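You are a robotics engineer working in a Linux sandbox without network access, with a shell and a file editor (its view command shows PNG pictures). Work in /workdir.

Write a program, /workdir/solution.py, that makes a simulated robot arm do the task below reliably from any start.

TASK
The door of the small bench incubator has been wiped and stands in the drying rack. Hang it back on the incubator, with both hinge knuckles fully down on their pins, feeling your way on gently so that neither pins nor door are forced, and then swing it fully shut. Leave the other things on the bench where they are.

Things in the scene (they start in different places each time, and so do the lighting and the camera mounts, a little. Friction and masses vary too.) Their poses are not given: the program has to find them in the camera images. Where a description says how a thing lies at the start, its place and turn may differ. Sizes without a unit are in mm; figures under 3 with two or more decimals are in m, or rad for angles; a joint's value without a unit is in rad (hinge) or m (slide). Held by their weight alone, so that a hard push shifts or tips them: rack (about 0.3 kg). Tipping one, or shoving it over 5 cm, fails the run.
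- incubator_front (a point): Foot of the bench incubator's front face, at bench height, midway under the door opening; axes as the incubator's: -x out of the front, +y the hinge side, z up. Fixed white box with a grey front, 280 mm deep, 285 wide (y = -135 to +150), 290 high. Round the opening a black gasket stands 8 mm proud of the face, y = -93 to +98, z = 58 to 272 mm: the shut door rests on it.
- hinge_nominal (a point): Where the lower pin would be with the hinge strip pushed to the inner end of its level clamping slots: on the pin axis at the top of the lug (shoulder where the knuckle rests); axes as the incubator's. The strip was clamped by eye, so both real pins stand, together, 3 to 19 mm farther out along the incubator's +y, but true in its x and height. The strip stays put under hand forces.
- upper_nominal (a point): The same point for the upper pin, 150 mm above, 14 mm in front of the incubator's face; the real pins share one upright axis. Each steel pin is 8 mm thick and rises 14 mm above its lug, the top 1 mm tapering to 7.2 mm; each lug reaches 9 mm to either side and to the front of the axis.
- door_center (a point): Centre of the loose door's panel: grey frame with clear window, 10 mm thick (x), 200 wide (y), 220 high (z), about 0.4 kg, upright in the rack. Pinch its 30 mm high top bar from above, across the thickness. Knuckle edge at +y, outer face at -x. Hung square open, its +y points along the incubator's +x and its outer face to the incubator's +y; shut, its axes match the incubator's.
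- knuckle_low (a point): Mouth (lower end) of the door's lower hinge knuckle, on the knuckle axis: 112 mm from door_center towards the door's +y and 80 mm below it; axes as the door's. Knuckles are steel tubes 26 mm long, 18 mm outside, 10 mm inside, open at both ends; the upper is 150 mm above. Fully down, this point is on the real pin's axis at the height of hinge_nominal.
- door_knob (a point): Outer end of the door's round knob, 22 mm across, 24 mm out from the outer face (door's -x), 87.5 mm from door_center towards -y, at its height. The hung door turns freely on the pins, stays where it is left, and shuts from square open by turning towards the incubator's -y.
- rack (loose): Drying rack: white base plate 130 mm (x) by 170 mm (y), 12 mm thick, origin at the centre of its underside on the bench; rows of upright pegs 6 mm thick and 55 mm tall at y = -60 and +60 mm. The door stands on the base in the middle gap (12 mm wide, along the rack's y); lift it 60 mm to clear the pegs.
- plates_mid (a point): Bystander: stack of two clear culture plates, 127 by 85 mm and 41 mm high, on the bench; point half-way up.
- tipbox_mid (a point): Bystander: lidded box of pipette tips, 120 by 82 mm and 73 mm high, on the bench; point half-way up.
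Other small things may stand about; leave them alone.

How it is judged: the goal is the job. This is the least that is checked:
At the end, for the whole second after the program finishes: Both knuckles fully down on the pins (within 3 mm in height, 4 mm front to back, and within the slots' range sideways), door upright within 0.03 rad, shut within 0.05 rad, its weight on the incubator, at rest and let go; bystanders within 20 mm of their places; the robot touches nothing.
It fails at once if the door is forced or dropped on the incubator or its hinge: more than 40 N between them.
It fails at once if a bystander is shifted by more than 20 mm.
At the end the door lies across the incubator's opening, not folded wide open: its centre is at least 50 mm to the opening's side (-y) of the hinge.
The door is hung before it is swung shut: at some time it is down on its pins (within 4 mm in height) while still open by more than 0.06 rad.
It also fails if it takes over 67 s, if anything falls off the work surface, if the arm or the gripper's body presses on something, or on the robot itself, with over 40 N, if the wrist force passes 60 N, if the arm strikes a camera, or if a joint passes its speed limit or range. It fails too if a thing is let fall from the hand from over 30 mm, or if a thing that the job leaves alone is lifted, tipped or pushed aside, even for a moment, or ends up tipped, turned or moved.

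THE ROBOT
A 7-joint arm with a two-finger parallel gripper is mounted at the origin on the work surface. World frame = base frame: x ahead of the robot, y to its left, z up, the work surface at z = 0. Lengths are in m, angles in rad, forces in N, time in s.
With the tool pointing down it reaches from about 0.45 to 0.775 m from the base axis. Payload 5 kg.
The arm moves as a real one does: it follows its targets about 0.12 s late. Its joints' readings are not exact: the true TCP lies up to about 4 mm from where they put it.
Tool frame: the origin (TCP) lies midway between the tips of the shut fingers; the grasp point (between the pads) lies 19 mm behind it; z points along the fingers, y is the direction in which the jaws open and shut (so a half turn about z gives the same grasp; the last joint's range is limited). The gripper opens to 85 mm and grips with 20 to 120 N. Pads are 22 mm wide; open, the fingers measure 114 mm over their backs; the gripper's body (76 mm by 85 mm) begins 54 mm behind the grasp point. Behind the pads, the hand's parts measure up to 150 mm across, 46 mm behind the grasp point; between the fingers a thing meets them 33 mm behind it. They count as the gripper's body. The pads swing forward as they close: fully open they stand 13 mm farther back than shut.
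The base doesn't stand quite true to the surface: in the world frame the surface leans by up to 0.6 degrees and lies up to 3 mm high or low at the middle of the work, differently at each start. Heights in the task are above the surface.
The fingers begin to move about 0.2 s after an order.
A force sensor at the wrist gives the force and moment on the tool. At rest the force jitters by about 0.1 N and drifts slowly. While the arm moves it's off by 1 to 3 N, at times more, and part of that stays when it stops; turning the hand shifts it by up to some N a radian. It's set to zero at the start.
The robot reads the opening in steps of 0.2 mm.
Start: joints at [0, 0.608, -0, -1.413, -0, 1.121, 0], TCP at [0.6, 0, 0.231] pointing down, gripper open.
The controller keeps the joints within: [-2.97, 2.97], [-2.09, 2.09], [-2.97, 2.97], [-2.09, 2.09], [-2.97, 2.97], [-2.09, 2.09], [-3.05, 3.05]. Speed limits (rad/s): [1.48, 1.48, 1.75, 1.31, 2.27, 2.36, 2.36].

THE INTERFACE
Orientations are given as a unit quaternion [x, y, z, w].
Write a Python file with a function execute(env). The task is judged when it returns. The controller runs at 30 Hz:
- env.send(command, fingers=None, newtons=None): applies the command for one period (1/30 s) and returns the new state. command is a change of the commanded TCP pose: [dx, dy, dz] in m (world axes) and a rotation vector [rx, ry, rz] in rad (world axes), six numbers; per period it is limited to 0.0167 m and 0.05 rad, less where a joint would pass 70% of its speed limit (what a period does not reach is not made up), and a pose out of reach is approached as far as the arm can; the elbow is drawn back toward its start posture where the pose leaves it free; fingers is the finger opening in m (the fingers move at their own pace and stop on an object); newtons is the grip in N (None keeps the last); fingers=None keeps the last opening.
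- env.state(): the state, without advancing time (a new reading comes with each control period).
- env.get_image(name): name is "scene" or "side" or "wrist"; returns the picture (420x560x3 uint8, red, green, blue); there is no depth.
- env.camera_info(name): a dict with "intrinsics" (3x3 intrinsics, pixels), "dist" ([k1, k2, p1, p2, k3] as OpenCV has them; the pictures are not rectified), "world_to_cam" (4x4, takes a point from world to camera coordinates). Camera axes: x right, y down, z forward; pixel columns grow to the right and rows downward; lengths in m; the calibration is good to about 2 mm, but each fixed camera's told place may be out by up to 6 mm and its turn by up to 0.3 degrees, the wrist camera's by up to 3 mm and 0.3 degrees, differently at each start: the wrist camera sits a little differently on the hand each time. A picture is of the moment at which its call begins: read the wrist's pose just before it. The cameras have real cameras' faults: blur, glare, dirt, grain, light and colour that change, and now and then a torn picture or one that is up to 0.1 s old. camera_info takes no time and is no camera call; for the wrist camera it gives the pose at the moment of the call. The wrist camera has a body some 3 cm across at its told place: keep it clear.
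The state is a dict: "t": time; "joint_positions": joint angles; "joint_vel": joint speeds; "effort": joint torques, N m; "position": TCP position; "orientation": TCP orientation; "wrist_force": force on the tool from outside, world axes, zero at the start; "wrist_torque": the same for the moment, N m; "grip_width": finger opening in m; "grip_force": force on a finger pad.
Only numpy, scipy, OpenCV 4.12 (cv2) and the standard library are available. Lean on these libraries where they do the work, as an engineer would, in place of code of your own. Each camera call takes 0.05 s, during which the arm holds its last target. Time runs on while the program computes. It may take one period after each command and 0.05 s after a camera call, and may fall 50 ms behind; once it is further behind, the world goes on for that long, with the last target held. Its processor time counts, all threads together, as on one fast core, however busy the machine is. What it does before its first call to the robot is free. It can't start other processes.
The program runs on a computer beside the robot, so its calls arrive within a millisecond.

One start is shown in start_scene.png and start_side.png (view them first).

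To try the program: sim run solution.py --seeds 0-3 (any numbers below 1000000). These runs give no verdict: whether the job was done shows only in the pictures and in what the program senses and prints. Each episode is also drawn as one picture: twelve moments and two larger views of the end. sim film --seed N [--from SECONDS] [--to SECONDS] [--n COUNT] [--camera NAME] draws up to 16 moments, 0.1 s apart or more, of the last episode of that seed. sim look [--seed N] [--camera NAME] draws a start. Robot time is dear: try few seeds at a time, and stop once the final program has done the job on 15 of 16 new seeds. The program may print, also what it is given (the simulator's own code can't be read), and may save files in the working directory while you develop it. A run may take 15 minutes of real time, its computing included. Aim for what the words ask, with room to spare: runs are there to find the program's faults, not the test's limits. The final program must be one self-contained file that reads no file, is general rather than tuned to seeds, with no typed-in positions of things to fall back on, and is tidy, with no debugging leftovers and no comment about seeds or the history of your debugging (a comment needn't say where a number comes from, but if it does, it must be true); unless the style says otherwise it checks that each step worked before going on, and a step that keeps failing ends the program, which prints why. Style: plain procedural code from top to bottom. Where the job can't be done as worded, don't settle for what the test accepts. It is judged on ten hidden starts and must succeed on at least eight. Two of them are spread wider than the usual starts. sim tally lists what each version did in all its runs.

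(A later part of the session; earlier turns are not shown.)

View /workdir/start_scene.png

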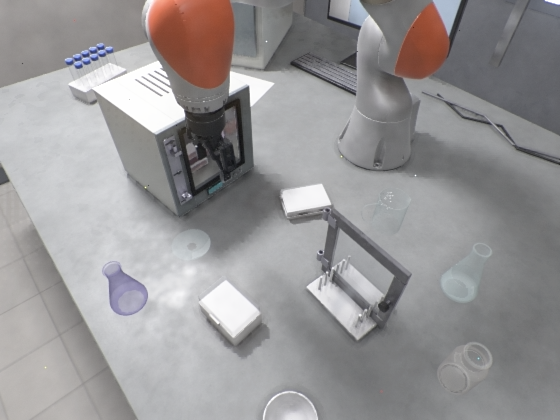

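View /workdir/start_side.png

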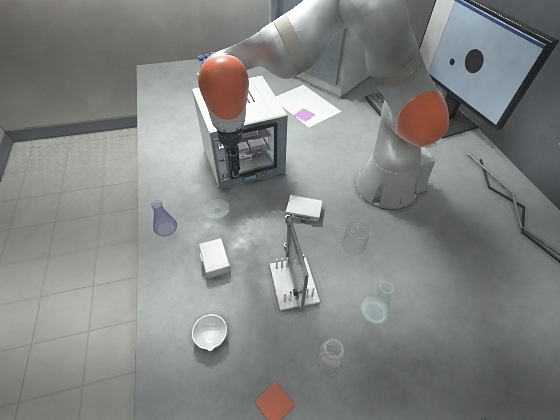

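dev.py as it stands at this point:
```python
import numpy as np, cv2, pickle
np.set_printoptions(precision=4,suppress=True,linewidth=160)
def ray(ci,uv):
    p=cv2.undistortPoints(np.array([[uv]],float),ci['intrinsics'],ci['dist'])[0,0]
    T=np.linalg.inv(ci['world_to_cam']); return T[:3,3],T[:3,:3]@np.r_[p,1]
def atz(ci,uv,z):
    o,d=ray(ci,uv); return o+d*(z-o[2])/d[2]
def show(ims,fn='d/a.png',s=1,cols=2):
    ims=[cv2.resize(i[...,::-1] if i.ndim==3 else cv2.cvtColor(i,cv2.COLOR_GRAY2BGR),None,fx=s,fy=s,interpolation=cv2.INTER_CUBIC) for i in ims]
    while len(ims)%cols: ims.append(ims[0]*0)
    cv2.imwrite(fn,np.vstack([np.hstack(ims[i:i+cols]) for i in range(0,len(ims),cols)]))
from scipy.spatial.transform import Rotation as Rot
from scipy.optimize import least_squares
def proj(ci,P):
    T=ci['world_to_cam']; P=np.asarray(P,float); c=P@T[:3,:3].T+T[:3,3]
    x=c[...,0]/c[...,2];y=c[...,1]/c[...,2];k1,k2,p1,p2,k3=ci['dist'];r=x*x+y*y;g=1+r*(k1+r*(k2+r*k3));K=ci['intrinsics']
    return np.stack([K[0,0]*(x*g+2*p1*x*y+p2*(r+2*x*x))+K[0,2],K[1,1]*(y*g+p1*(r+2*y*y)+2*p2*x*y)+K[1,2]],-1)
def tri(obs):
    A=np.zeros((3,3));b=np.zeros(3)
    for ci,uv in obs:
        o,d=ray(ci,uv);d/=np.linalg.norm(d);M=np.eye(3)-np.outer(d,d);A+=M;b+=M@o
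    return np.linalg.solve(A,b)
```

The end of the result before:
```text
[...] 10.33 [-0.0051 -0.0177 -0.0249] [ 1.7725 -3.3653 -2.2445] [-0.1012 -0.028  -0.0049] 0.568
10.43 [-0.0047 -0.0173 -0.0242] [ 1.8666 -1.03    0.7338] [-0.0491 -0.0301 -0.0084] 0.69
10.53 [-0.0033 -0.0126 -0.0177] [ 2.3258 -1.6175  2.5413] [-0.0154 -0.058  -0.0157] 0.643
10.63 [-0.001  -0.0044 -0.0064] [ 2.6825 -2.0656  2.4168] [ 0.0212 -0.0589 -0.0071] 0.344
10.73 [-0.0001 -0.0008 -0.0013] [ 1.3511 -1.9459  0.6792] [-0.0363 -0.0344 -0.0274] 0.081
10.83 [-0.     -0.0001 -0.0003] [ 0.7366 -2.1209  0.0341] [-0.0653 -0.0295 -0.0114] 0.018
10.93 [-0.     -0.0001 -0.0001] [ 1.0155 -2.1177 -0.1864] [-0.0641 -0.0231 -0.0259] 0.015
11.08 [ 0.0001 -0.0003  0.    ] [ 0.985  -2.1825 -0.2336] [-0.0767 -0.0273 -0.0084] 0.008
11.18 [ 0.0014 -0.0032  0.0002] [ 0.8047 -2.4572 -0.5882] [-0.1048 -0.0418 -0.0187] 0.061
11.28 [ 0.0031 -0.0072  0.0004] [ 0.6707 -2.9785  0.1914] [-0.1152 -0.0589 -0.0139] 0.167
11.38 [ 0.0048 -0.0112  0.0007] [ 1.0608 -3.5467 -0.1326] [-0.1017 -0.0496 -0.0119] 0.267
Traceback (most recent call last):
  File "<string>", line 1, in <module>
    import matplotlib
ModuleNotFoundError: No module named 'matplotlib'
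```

```bash
cd /workdir; cat > t2.py <<'E'
from dev import *
o,l=pickle.load(open('d/close.pkl','rb'))
f=lambda u,v,ox=0,oy=0:((u-ox+.5)/1.5-.5,(v-oy+.5)/1.5-.5)
K=tri([(o[9][2],f(413,178)),(o[10][2],f(1108,159,840)),(o[11][2],f(521,789,0,630)),(o[14][2],f(1207,1363,840,1260))])
B=tri([(o[9][2],f(421,429)),(o[13][2],f(403,1728,0,1260)),(o[10][2],f(1152,483,840))])
print(K,B,np.linalg.norm((K-B)[:2]))
B=atz(o[9][2],f(421,429),K[2]+.014);print(B,np.linalg.norm((K-B)[:2]))
ey=K-B;ey[2]=0;ey/=np.linalg.norm(ey);ez=np.array([0,0,1.]);ex=np.cross(ey,ez);print(ex)
O=K-0.112*ey-0.096*ez;print(O)
ims=[]
for i,x in ((10,.005),(11,-.005),(0,-.005),(1,.005)):
    Y,Z=np.meshgrid(np.arange(140,-140,-.5)/1e3,np.arange(130,-130,-.5)/1e3)
    uv=proj(o[i][2],O+x*ex+Y[...,None]*ey+Z[...,None]*ez).astype(np.float32)
    ims.append(cv2.remap(o[i][1],uv[...,0],uv[...,1],cv2.INTER_CUBIC))
show(ims,'d/a.png',1.5)
E
python3 t2.py
```

View /workdir/d/a.png

```text
[0.5782 0.3408 0.2197] [0.4592 0.5195 0.2309] 0.2146514722269377
[0.4608 0.5176 0.2337] 0.21218949346693303
[-0.833  -0.5533  0.    ]
[0.5162 0.4341 0.1237]
```

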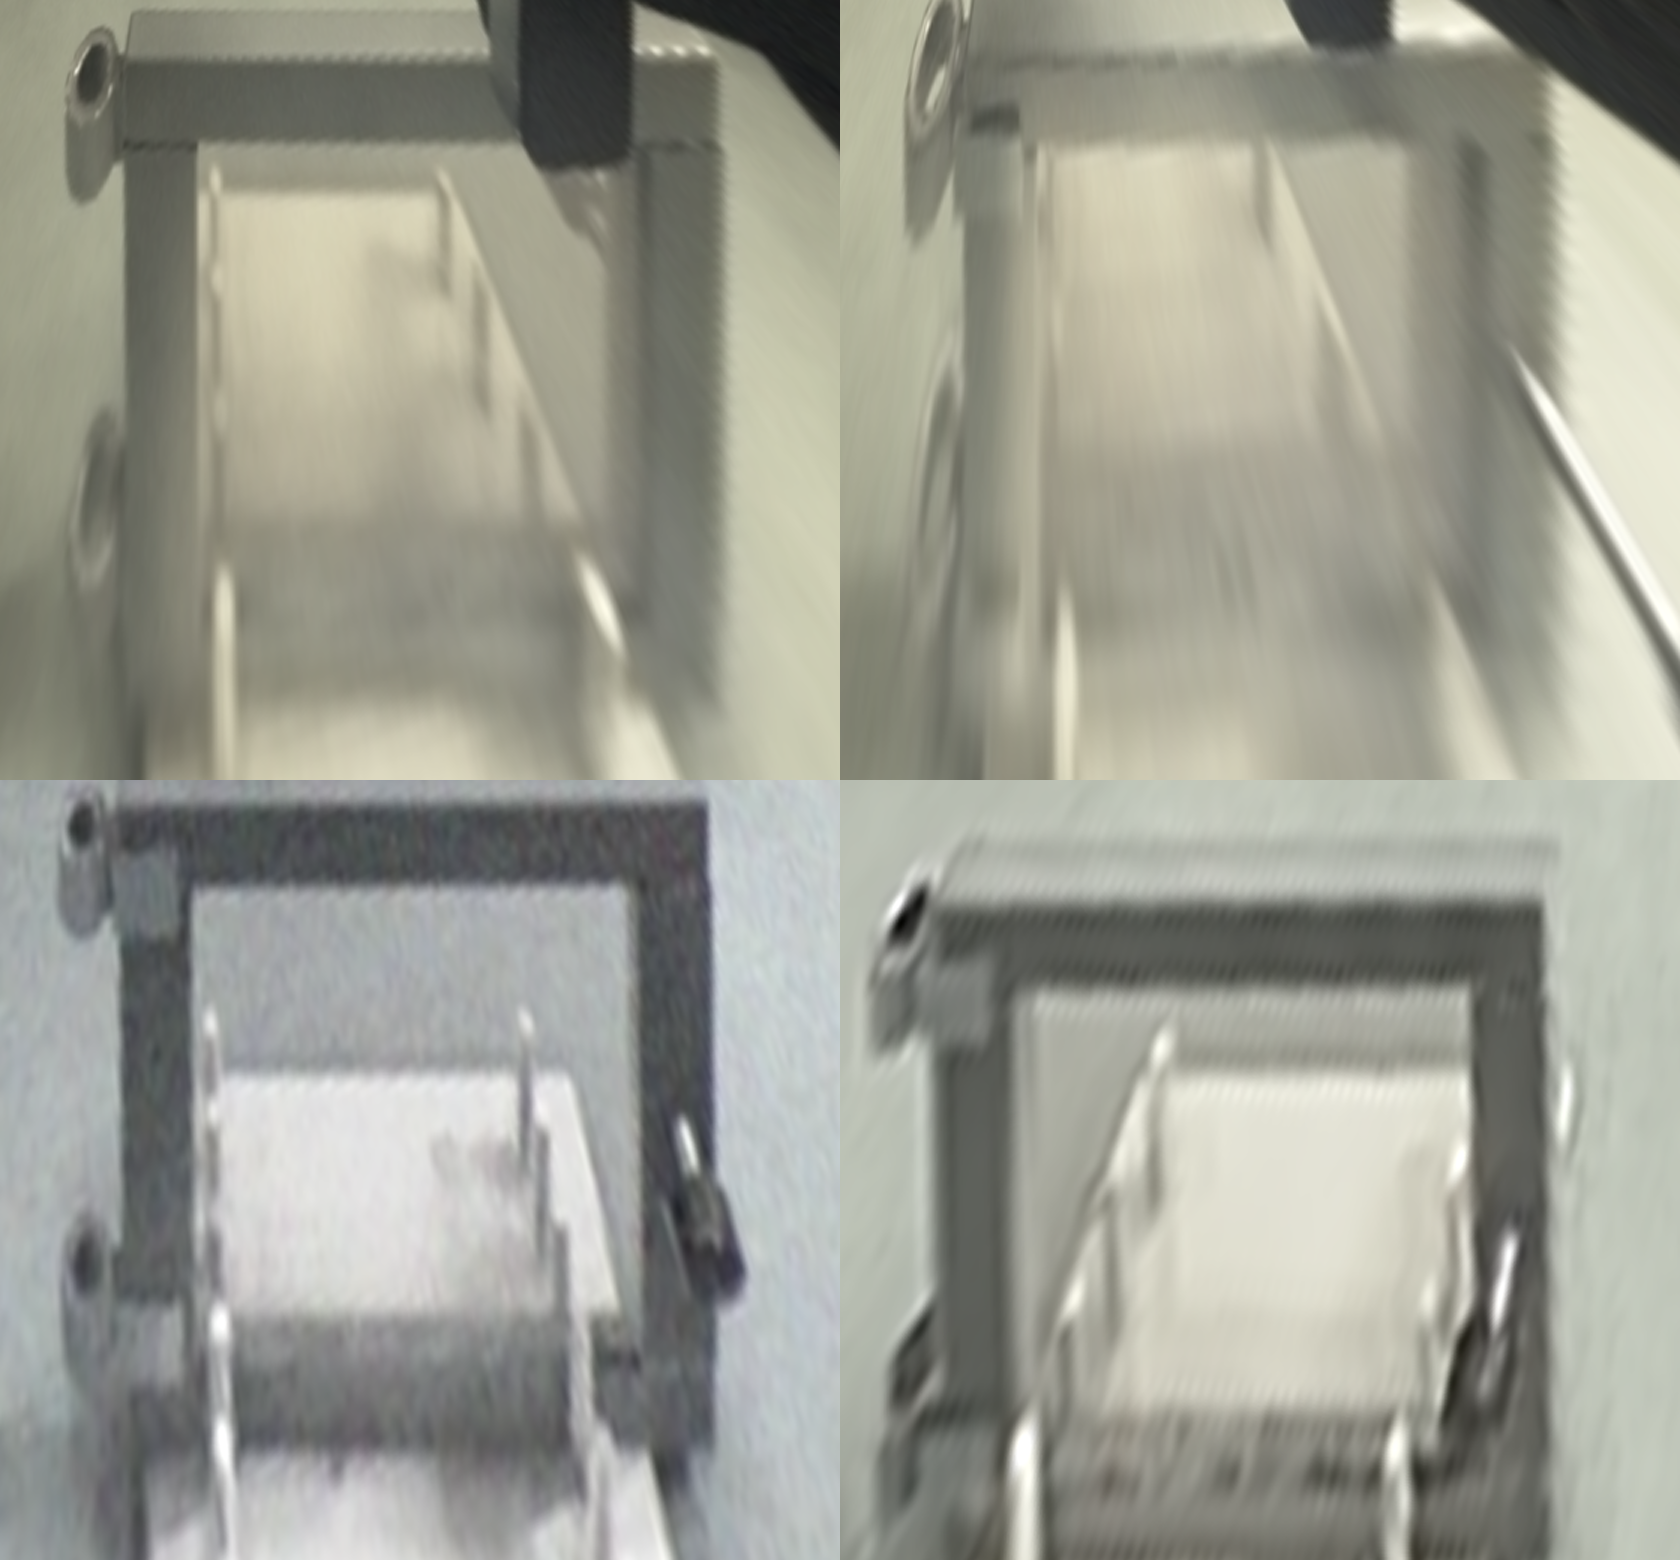

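```bash
cd /workdir; cat > vis.py <<'E'
"""Hang the incubator's door on its pins and swing it shut.

The cameras find the incubator (by its gasket), the hinge strip (by its slots)
and the door (by its frame). The pins are then located by touching them with the
knuckles, the door is lowered on to them under a force guard and pushed shut.

Poses are 4x4 matrices; lengths are in m.
"""
import cv2
import numpy as np
from scipy.optimize import least_squares
from scipy.spatial.transform import Rotation

X, Y, Z = np.eye(3)

# Incubator, in the frame of incubator_front. Rectangles are (y0, y1, z0, z1).
GASKET_OUTER = (-0.093, 0.098, 0.058, 0.272)
GASKET_INNER = (-0.082, 0.087, 0.069, 0.261)
GASKET_X = -0.008
STRIP_X = -0.003
SLOT_HEIGHTS = (0.257, 0.163)
SLOT_LENGTH = 0.025
SLOT_RANGE = (0.108, 0.140)     # y within which the slots' middle is sought
SLOT_TO_PIN = -0.002            # along y
PIN_X = -0.014
LUG_Z = 0.085
PIN_HEIGHT = 0.014
PIN_SPACING = 0.150

# Door, in the frame of door_center.
DOOR_OUTER = (-0.100, 0.100, -0.110, 0.110)
DOOR_INNER = (-0.075, 0.075, -0.080, 0.080)
DOOR_HALF_THICKNESS = 0.005
DOOR_Z_IN_RACK = 0.122
KNUCKLE = np.array([0.0, 0.112, -0.080])
KNUCKLE_LENGTH = 0.026

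# Vision.
SEARCH_X, SEARCH_Y, SEARCH_STEP = (0.20, 0.95), (-0.70, 0.70), 0.005
FINGER_LINE = 0.16              # the hand hides the wrist picture below this y/z


class Failure(Exception):
    """A step did not work; the message says why."""


# ---------------------------------------------------------------- geometry

def pose(position=(0, 0, 0), rotvec=(0, 0, 0)):
    T = np.eye(4)
    T[:3, :3] = Rotation.from_rotvec(rotvec).as_matrix()
    T[:3, 3] = position
    return T


def apply(T, points):
    return np.asarray(points) @ T[:3, :3].T + T[:3, 3]


def unit(v):
    return v / np.linalg.norm(v, axis=-1, keepdims=True)


# ------------------------------------------------------------------ vision

def make_view(name, frames, info):
    gray = np.median([cv2.cvtColor(f, cv2.COLOR_RGB2GRAY) for f in frames], axis=0)
    to_cam = np.asarray(info["world_to_cam"])
    return {"gray": gray.astype(np.float32), "K": np.asarray(info["intrinsics"]),
            "dist": np.asarray(info["dist"]), "to_cam": to_cam,
            "eye": np.linalg.inv(to_cam)[:3, 3], "on_hand": name == "wrist"}


def project(view, points):
    """Pixel positions of world points, and whether each one is in sight."""
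    c = apply(view["to_cam"], points)
    xy = c[..., :2] / np.maximum(c[..., 2:], 1e-3)
    k1, k2, _, _, k3 = view["dist"]
    r2 = np.minimum((xy ** 2).sum(-1, keepdims=True), 1.2)
    K = view["K"]
    uv = xy * (1 + r2 * (k1 + r2 * (k2 + r2 * k3))) * K.diagonal()[:2] + K[:2, 2]
    size = np.array(view["gray"].shape[::-1])
    seen = ((uv > 3) & (uv < size - 4)).all(-1)
    if view["on_hand"]:
        seen &= xy[..., 1] < FINGER_LINE
    return uv, seen


def sample(image, uv):
    return cv2.remap(image, uv.astype(np.float32), None, cv2.INTER_LINEAR,
                     borderMode=cv2.BORDER_REPLICATE)


def bar_probes(outer, inner, x, margin, count):
    """Triples of points (on a bar, either side of it) round a rectangular frame."""
    (y0, y1, z0, z1), (a0, a1, b0, b1) = outer, inner
    probes = []
    for z in np.linspace(b0 + 0.015, b1 - 0.015, count):
        for lo, hi in ((y0, a0), (a1, y1)):
            probes.append([(x, y, z) for y in ((lo + hi) / 2, lo - margin, hi + margin)])
    for y in np.linspace(a0 + 0.012, a1 - 0.012, count):
        for lo, hi in ((z0, b0), (b1, z1)):
            probes.append([(x, y, z) for z in ((lo + hi) / 2, lo - 1.5 * margin, hi + 1.5 * margin)])
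    return np.array(probes)


def search_frame(views, probes, height, yaws, one_sided, keep_clear=None):
    """Upright pose on the bench at which the probes best lie on a dark frame."""
    pad = 28
    xs = np.arange(SEARCH_X[0] - pad * SEARCH_STEP, SEARCH_X[1] + pad * SEARCH_STEP, SEARCH_STEP)
    ys = np.arange(SEARCH_Y[0] - pad * SEARCH_STEP, SEARCH_Y[1] + pad * SEARCH_STEP, SEARCH_STEP)
    grid = np.stack(np.meshgrid(xs, ys, [0.0], indexing="ij"), -1)[:, :, 0].astype(np.float32)
    places = grid[pad:-pad, pad:-pad]
    rows, cols = places.shape[:2]
    levels, level_of = np.unique(probes[..., 2].round(4), return_inverse=True)
    level_of = level_of.reshape(probes.shape[:2])

    stacks = []
    for view in views:
        image = 60 * np.log(cv2.GaussianBlur(view["gray"], (0, 0), 0.8) + 10) - 130
        planes = []
        for level in levels:
            uv, seen = project(view, grid + (height + level) * Z)
            planes.append(np.where(seen, sample(image, uv), 0).astype(np.uint8))
        stacks.append([(plane, np.where(plane == 0, 255, plane).astype(np.uint8)) for plane in planes])

    best_score, best_pose = -1.0, None
    for yaw in yaws:
        turn = pose(rotvec=yaw * Z)
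        cells = np.rint(apply(turn, probes)[..., :2] / SEARCH_STEP).astype(int) + pad
        total = np.zeros((rows, cols), np.float32)
        for view, planes in zip(views, stacks):
            score = np.zeros((rows, cols), np.uint16)
            for cell, level in zip(cells, level_of):
                on, one, other = (planes[k][side == 0][i:i + rows, j:j + cols]
                                  for side, ((i, j), k) in enumerate(zip(cell, level)))
                score += cv2.min(cv2.subtract(cv2.min(one, other), on), 25)
            if one_sided:
                score *= (places[..., :2] - view["eye"][:2]) @ turn[:2, 0] > 0
            total += score
        if keep_clear is not None:
            total *= keep_clear(places)
        _, score, _, (j, i) = cv2.minMaxLoc(total)
        if score > best_score:
            best_score, best_pose = score, pose(places[i, j] + height * Z, yaw * Z)
    return best_pose, best_score / (25 * len(probes) * len(views))


def frame_edges(outer, inner, near, far, eye, lit_from_above):
    """Outline of a frame as seen from eye: points, edge directions, directions out of the bars.

    near and far are the x of its two faces. If lit_from_above, the bars' upper
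    sides are light and do not belong to the dark outline.
    """
    points, along, outward = [], [], []
    for (y0, y1, z0, z1), sign in ((outer, 1), (inner, -1)):
        for start, end, normal in (((y0, z0), (y0, z1), -Y), ((y1, z0), (y1, z1), Y),
                                   ((y0, z0), (y1, z0), -Z), ((y0, z1), (y1, z1), Z)):
            normal = sign * normal
            wall_in_sight = (eye - np.r_[near, start]) @ normal > 0
            x = far if wall_in_sight and not (lit_from_above and normal[2] > 0) else near
            line = np.linspace(np.r_[x, start], np.r_[x, end], 28)[2:-2]
            points.append(line)
            along.append(np.tile(unit(line[1] - line[0]), (len(line), 1)))
            outward.append(np.tile(normal, (len(line), 1)))
    return np.vstack(points), np.vstack(along), np.vstack(outward)


def gasket_edges(eye):
    return frame_edges(GASKET_OUTER, GASKET_INNER, GASKET_X, 0.0, eye, False)


def door_edges(eye):
    near = np.copysign(DOOR_HALF_THICKNESS, eye[0])
    return frame_edges(DOOR_OUTER, DOOR_INNER, near, -near, eye, True)


def match_edges(view, T, edges, reach):
    """The dark-to-light step nearest each outline point, within reach (m) of it."""
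    points, along, outward = edges(apply(np.linalg.inv(T), view["eye"]))
    uv, seen = project(view, apply(T, points))
    tangent = unit(project(view, apply(T, points + 1e-3 * along))[0] - uv + 1e-9)
    normal = tangent[:, ::-1] * (1, -1)
    out = project(view, apply(T, points + 1e-3 * outward))[0] - uv
    normal *= np.where((normal * out).sum(1) < 0, -1, 1)[:, None]
    width = max(1.5, reach * view["K"][0, 0] / np.linalg.norm(view["eye"] - apply(T, points.mean(0))))
    steps = np.arange(-np.ceil(width) - 1.5, np.ceil(width) + 1.6, 0.5)
    image = cv2.GaussianBlur(view["gray"], (0, 0), 0.7)
    profile = sum(sample(image, uv[:, None] + steps[:, None] * normal[:, None] + k * tangent[:, None])
                  for k in (-1.5, 0, 1.5)) / 3
    slope = profile[:, 2:] - profile[:, :-2]
    steps = steps[1:-1]
    strength = slope / (profile[:, 1:-1] + 20)
    peak = (slope[:, 1:-1] > slope[:, :-2]) & (slope[:, 1:-1] >= slope[:, 2:])
    k = np.argmax(peak * strength[:, 1:-1] * np.exp(-0.5 * (steps[1:-1] / width) ** 2), 1) + 1
    i = np.arange(len(k))
    before, at, after = slope[i, k - 1], slope[i, k], slope[i, k + 1]
    shift = steps[k] + 0.25 * (after - before) / np.maximum(2 * at - before - after, 1e-6)
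    found = seen & peak[i, k - 1] & (strength[i, k] > 0.025)
    return points[found], normal[found], (uv + shift[:, None] * normal)[found], seen.sum()


def fit_frame(views, start, edges, reaches, spread):
    """Refine a pose on the pictures; returns it and the share of the outline that fits.

    spread says how far each of the pose's six numbers is expected to change.
    """
    def moved(p):
        return start @ pose(p[:3], p[3:])

    def misses(p, matches):
        return np.concatenate([((project(view, apply(moved(p), points))[0] - uv) * normal).sum(1)
                               for view, (points, normal, uv, _) in zip(views, matches)])

    p = np.zeros(6)
    for reach in reaches:
        matches = [match_edges(view, moved(p), edges, reach) for view in views]
        p = least_squares(lambda q: np.r_[misses(q, matches), q / spread], p, loss="soft_l1",
                          f_scale=0.4, x_scale=0.01, max_nfev=8).x
    return moved(p), (np.abs(misses(p, matches)) < 1).sum() / max(1, sum(m[3] for m in matches))
E
cat > t3.py <<'E'
from dev import show,pickle
from vis import *
import glob,time
np.set_printoptions(precision=4,suppress=True,linewidth=160)
cv2.setNumThreads(1)
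def draw(v,T,edges,im=None,s=1):
    if im is None: im=cv2.resize(cv2.cvtColor(v['gray'].astype(np.uint8),cv2.COLOR_GRAY2RGB),None,fx=s,fy=s,interpolation=cv2.INTER_CUBIC)
    P=edges(apply(np.linalg.inv(T),v['eye']))[0]
    for u,k in zip(*project(v,apply(T,P))):
        if k: cv2.circle(im,tuple(np.rint((u+.5)*s-.5).astype(int).tolist()),0 if s<2 else 1,(255,0,0),-1)
    return im
def pp(T): return T[:3,3], np.degrees(Rotation.from_matrix(T[:3,:3]).as_euler('ZYX'))
if __name__=='__main__':
  ims=[]
  for f in sorted(glob.glob('d/ov_*')):
    o=pickle.load(open(f,'rb')); V=[make_view(n,*o[n]) for n in o]
    t=time.process_time()
    I,s=search_frame(V,bar_probes(GASKET_OUTER,GASKET_INNER,-0.005,0.008,5),0,np.radians(np.arange(0,360,5)),True)
    t1=time.process_time()
    D,s2=search_frame(V,bar_probes(DOOR_OUTER,DOOR_INNER,0,0.010,5),DOOR_Z_IN_RACK,np.radians(np.arange(-180,0,4)),False,lambda p:np.linalg.norm(p-apply(I,[.1,0,0]),axis=-1)>.25)
    t2=time.process_time()
    sp=np.array([.02,.02,.002,.002,.002,.1])
    I2,q=fit_frame(V,I,gasket_edges,(.008,.005,.003),sp);D2,q2=fit_frame(V,D,door_edges,(.01,.006,.004),sp)
    print(*pp(I2),round(s,2),q.round(2),'|',*pp(D2),round(s2,2),q2.round(2),np.round([t1-t,t2-t1,time.process_time()-t2],2))
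    ims.append(draw(V[0],D2,door_edges,draw(V[0],I2,gasket_edges)))
  show(ims,cols=3)
E
python3 t3.py
```

View /workdir/d/a.png

```text
[ 0.4981 -0.1903 -0.0063] [-89.2896   0.085    0.0635] 0.81 0.87 | [ 0.3565 -0.5293  0.1188] [-145.3968   -0.0207    0.0012] 0.27 0.26 [1.29 0.95 0.1 ]
[ 0.5381 -0.1568  0.0113] [-95.6256  -0.6698   0.0943] 0.82 0.87 | [0.4982 0.3831 0.1405] [-177.9189   -0.731     0.0106] 0.45 0.63 [1.37 0.89 0.1 ]
[ 0.558  -0.1534  0.0068] [-96.3652  -0.5493  -0.1319] 0.9 0.79 | [0.4973 0.338  0.1415] [-145.4033   -0.9353   -0.0096] 0.87 0.77 [1.31 0.85 0.08]
[ 0.5028 -0.1178 -0.0086] [-82.5412   0.596   -0.0725] 0.75 0.85 | [0.447  0.2493 0.1167] [-160.6288    0.0628   -0.0181] 0.82 0.7 [1.09 0.76 0.09]
[ 0.5439 -0.1312 -0.0047] [-94.1049   0.9088   0.0042] 0.75 0.92 | [0.5912 0.2276 0.1221] [-5.415  -2.0314 -0.0557] 0.34 0.57 [0.98 0.93 0.11]
[ 0.5283 -0.1811 -0.0063] [-93.0799   1.0253  -0.2094] 0.84 0.89 | [0.6187 0.2158 0.1254] [-6.199   0.016  -0.0129] 0.3 0.68 [1.43 0.96 0.1 ]
[ 0.4975 -0.1251 -0.0106] [-87.1058   0.5198  -0.0121] 0.61 0.75 | [0.469  0.3115 0.1085] [-11.5304  -0.5116  -0.0511] 0.45 0.73 [1.44 0.96 0.11]
[ 0.5398 -0.1046  0.0134] [-93.6054  -0.0192   0.061 ] 0.72 0.88 | [0.5403 0.3599 0.1365] [-154.9865   -0.0117    0.0055] 0.29 0.76 [1.42 0.93 0.09]
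[ 0.5294 -0.1627  0.0071] [-83.6832   0.0077  -0.0304] 0.93 0.8 | [0.5242 0.3575 0.1337] [-12.3593   0.2992  -0.3261] 0.35 0.61 [1.36 0.95 0.11]
[ 0.5554 -0.1842 -0.0006] [-96.7555   0.2621  -0.1923] 0.67 0.83 | [0.4306 0.2696 0.1207] [-178.2586    0.116     0.023 ] 0.55 0.73 [1.47 0.98 0.11]
[ 0.532  -0.1488  0.0136] [-96.999   -1.0875   0.0848] 0.83 0.91 | [0.5798 0.2035 0.1359] [-157.3339   -0.2844    0.0108] 0.71 0.68 [1.42 0.89 0.07]
[ 0.5286 -0.107   0.0095] [-95.7901  -0.3738   0.1344] 0.74 0.94 | [0.5782 0.2785 0.1257] [-3.8144 -0.0628 -0.6073] 0.32 0.66 [1.23 0.76 0.08]
```

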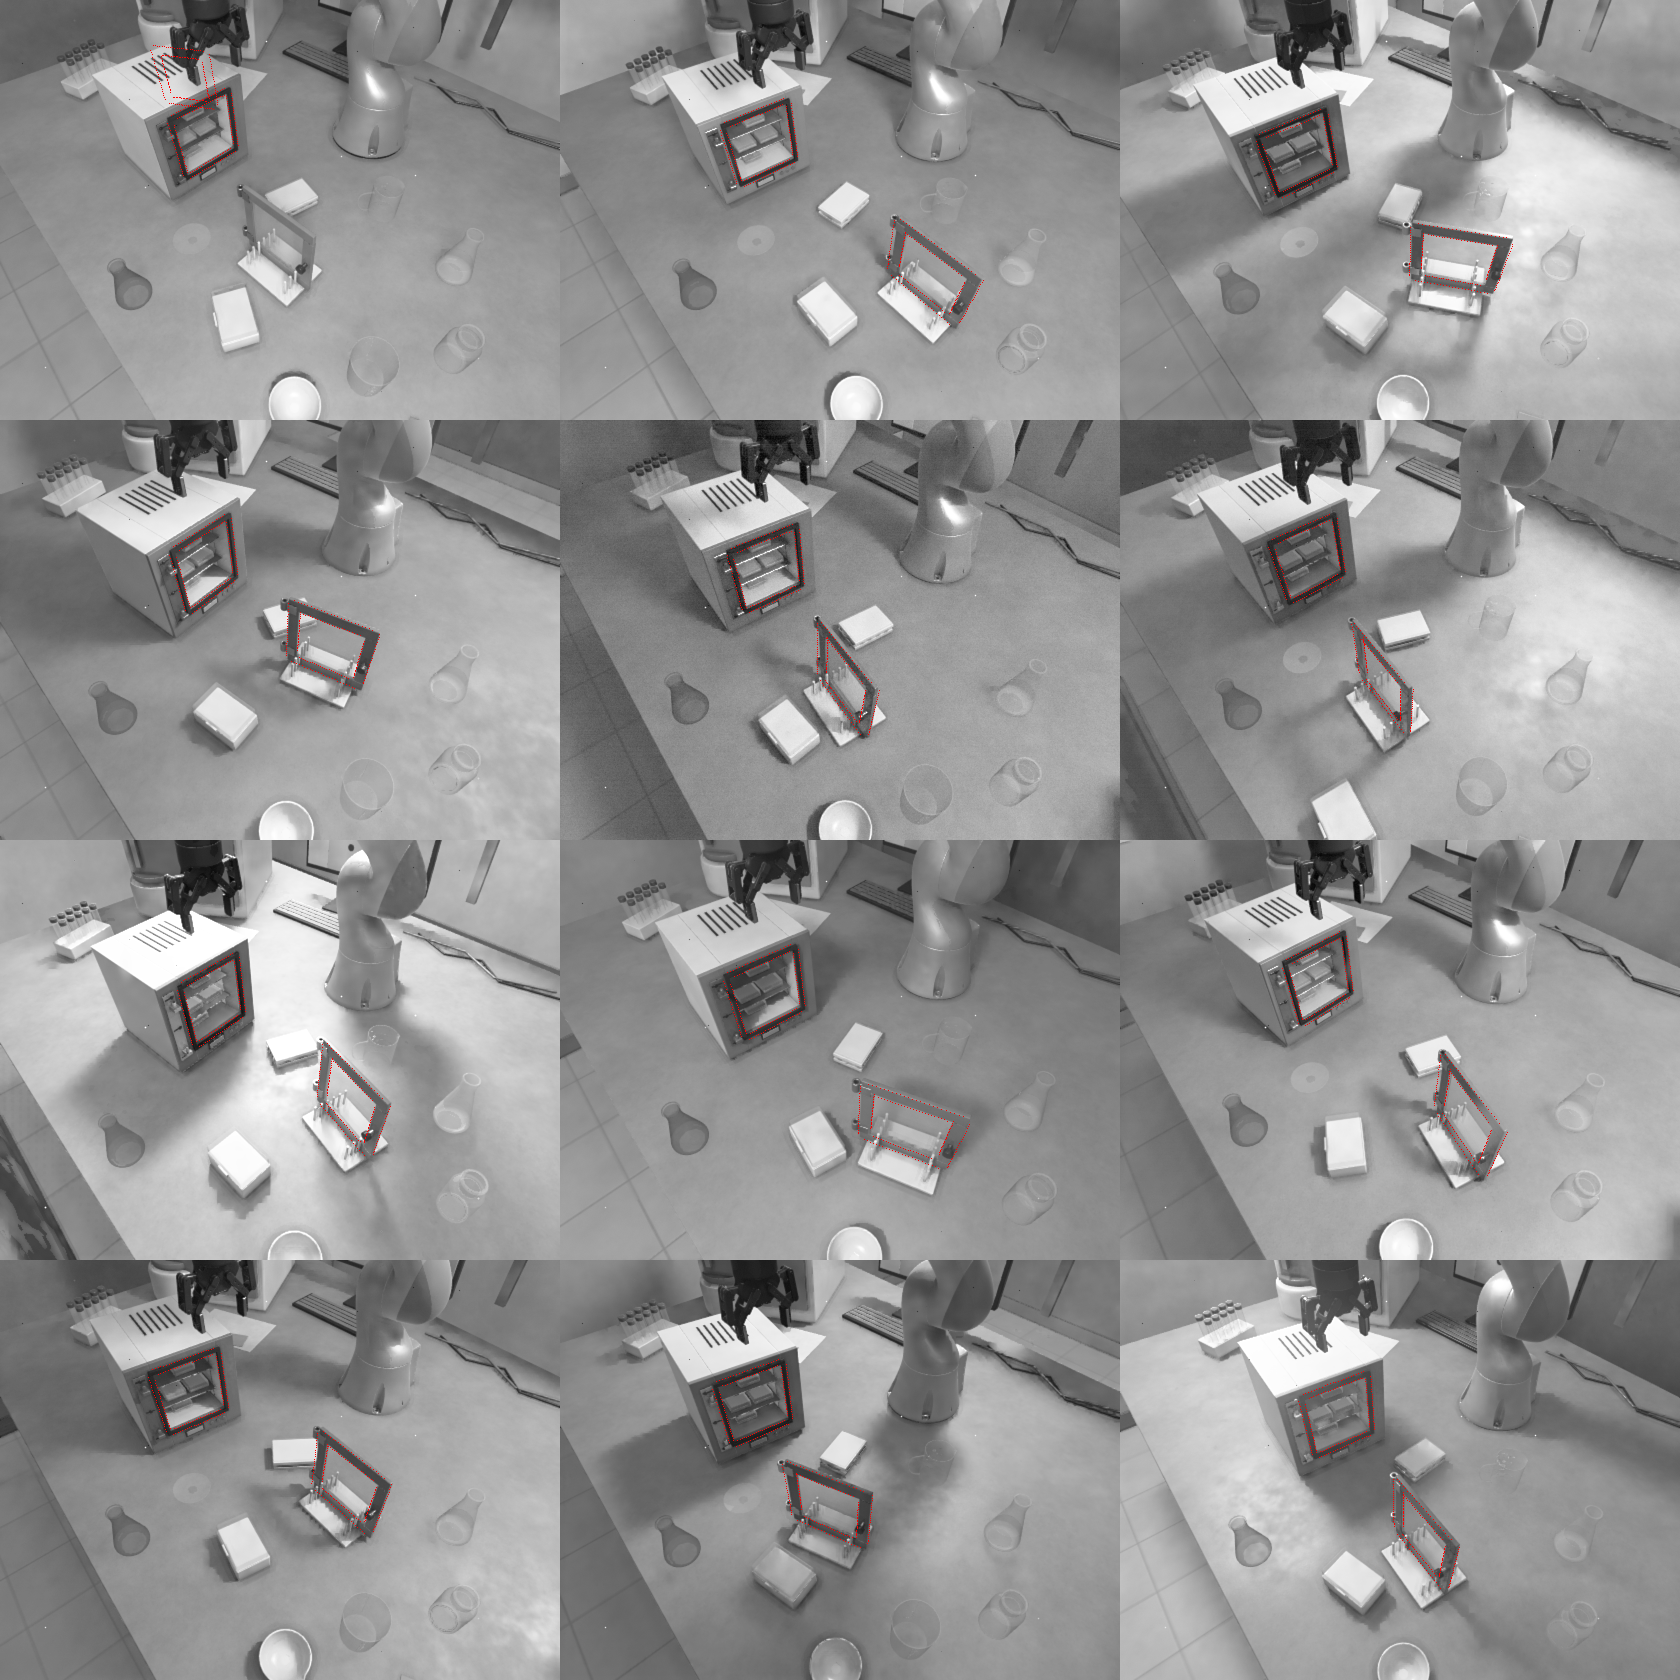

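```bash
cd /workdir; cat > t4.py <<'E'
from t3 import *
from dev import tri,ray
o,l=pickle.load(open('d/close.pkl','rb'))
V=[make_view(x[0],[x[1]],x[2]) for x in o]
I=pose([0.5477,-0.1876,0],np.radians(-96.3)*Z)
sp=np.array([.02,.02,.01,.01,.01,.1])
for ids in ([4],[5],[3],[2],[4,5,3,2,6,7]):
    I2,q=fit_frame([V[i] for i in ids],I,gasket_edges,(.008,.004,.002,.002),sp); print(ids,*pp(I2),q,apply(I2,[-.014,.123,.235]))
for i in (4,5,3,6):
    p,n,uv,_=match_edges(V[i],I2,gasket_edges,.002)
    r=((uv-project(V[i],apply(I2,p))[0])*n).sum(1)
    print(i,[(k,round(r[m].mean(),2)) for ax,ks in((1,GASKET_OUTER[:2]+GASKET_INNER[:2]),(2,GASKET_OUTER[2:]+GASKET_INNER[2:])) for k in ks if (m:=np.isclose(p[:,ax],k)).sum()>3].__str__().replace('np.float64',''))
Ii=np.linalg.inv(I2)
g=lambda u,v,k:((u-560*k+.5)/4-.5+180,(v+.5)/4-.5+(50 if k==0 else 0))
T=lambda a:apply(Ii,tri([(o[5+k][2],g(u,v,k)) for k,(u,v) in a.items()]))
print('pin',T({0:(297,283),1:(846,166),2:(1440,463)}),'low',T({0:(371,727),1:(932,417),2:(1499,542)}))
print('slot L',T({0:(172,205),1:(702,58),2:(1323,394)}),'R',T({0:(348,190),1:(896,26),2:(1476,372)}))
print('slot2 L',T({0:(285,583),1:(843,318)}),'R',T({0:(386,573),1:(942,301)}))
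print('lug',T({0:(258,402),1:(819,285),2:(1414,532)}),T({0:(371,393),1:(931,270),2:(1503,519)}))
E
python3 t4.py
```

```text
[4] [ 0.5464 -0.1812  0.0003] [-97.6413   0.2647  -0.2193] 0.9427083333333334 [ 0.6709 -0.1849  0.2349]
[5] [ 0.5475 -0.1816 -0.0002] [-97.8536   0.3407  -0.0365] 0.8186813186813187 [ 0.6712 -0.186   0.2348]
[3] [ 0.5433 -0.1828 -0.0123] [-98.6959   2.8033   0.3524] 0.9791666666666666 [ 0.6638 -0.1988  0.2239]
[2] [ 0.5432 -0.1792  0.0015] [-98.3757   0.5113  -1.0154] 1.0 [ 0.6707 -0.1859  0.2344]
[4, 5, 3, 2, 6, 7] [ 0.5463 -0.182  -0.0004] [-98.0569   0.347   -0.2137] 0.8051668460710442 [ 0.6707 -0.1869  0.2342]
4 [(-0.093, (-0.14)), (0.098, (-0.12)), (-0.082, (-0.42)), (0.087, (-0.8)), (0.058, (-0.39)), (0.272, (0.18)), (0.069, (-0.74)), (0.261, (-0.33))]
5 [(-0.093, (-0.81)), (0.098, (-1.04)), (-0.082, (-0.27)), (0.087, (-0.9)), (0.058, (-0.23)), (0.272, (0.04)), (0.069, (-0.75)), (0.261, (0.22))]
3 [(0.098, (0.41)), (0.087, (1.23)), (0.058, (-0.43)), (0.272, (-0.05)), (0.069, (-0.38))]
6 [(-0.093, (-0.92)), (0.098, (-0.31)), (-0.082, (-0.43)), (0.087, (-1.2)), (0.058, (-0.63)), (0.069, (-0.57))]
pin [-0.0138  0.1222  0.2474] low [-0.014   0.1228  0.0963]
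slot L [-0.002   0.1381  0.253 ] R [-0.0026  0.1129  0.2532]
slot2 L [-0.0031  0.1373  0.1601] R [-0.0027  0.1132  0.1585]
lug [-0.0225  0.1307  0.2346] [-0.0229  0.1134  0.2341]
```

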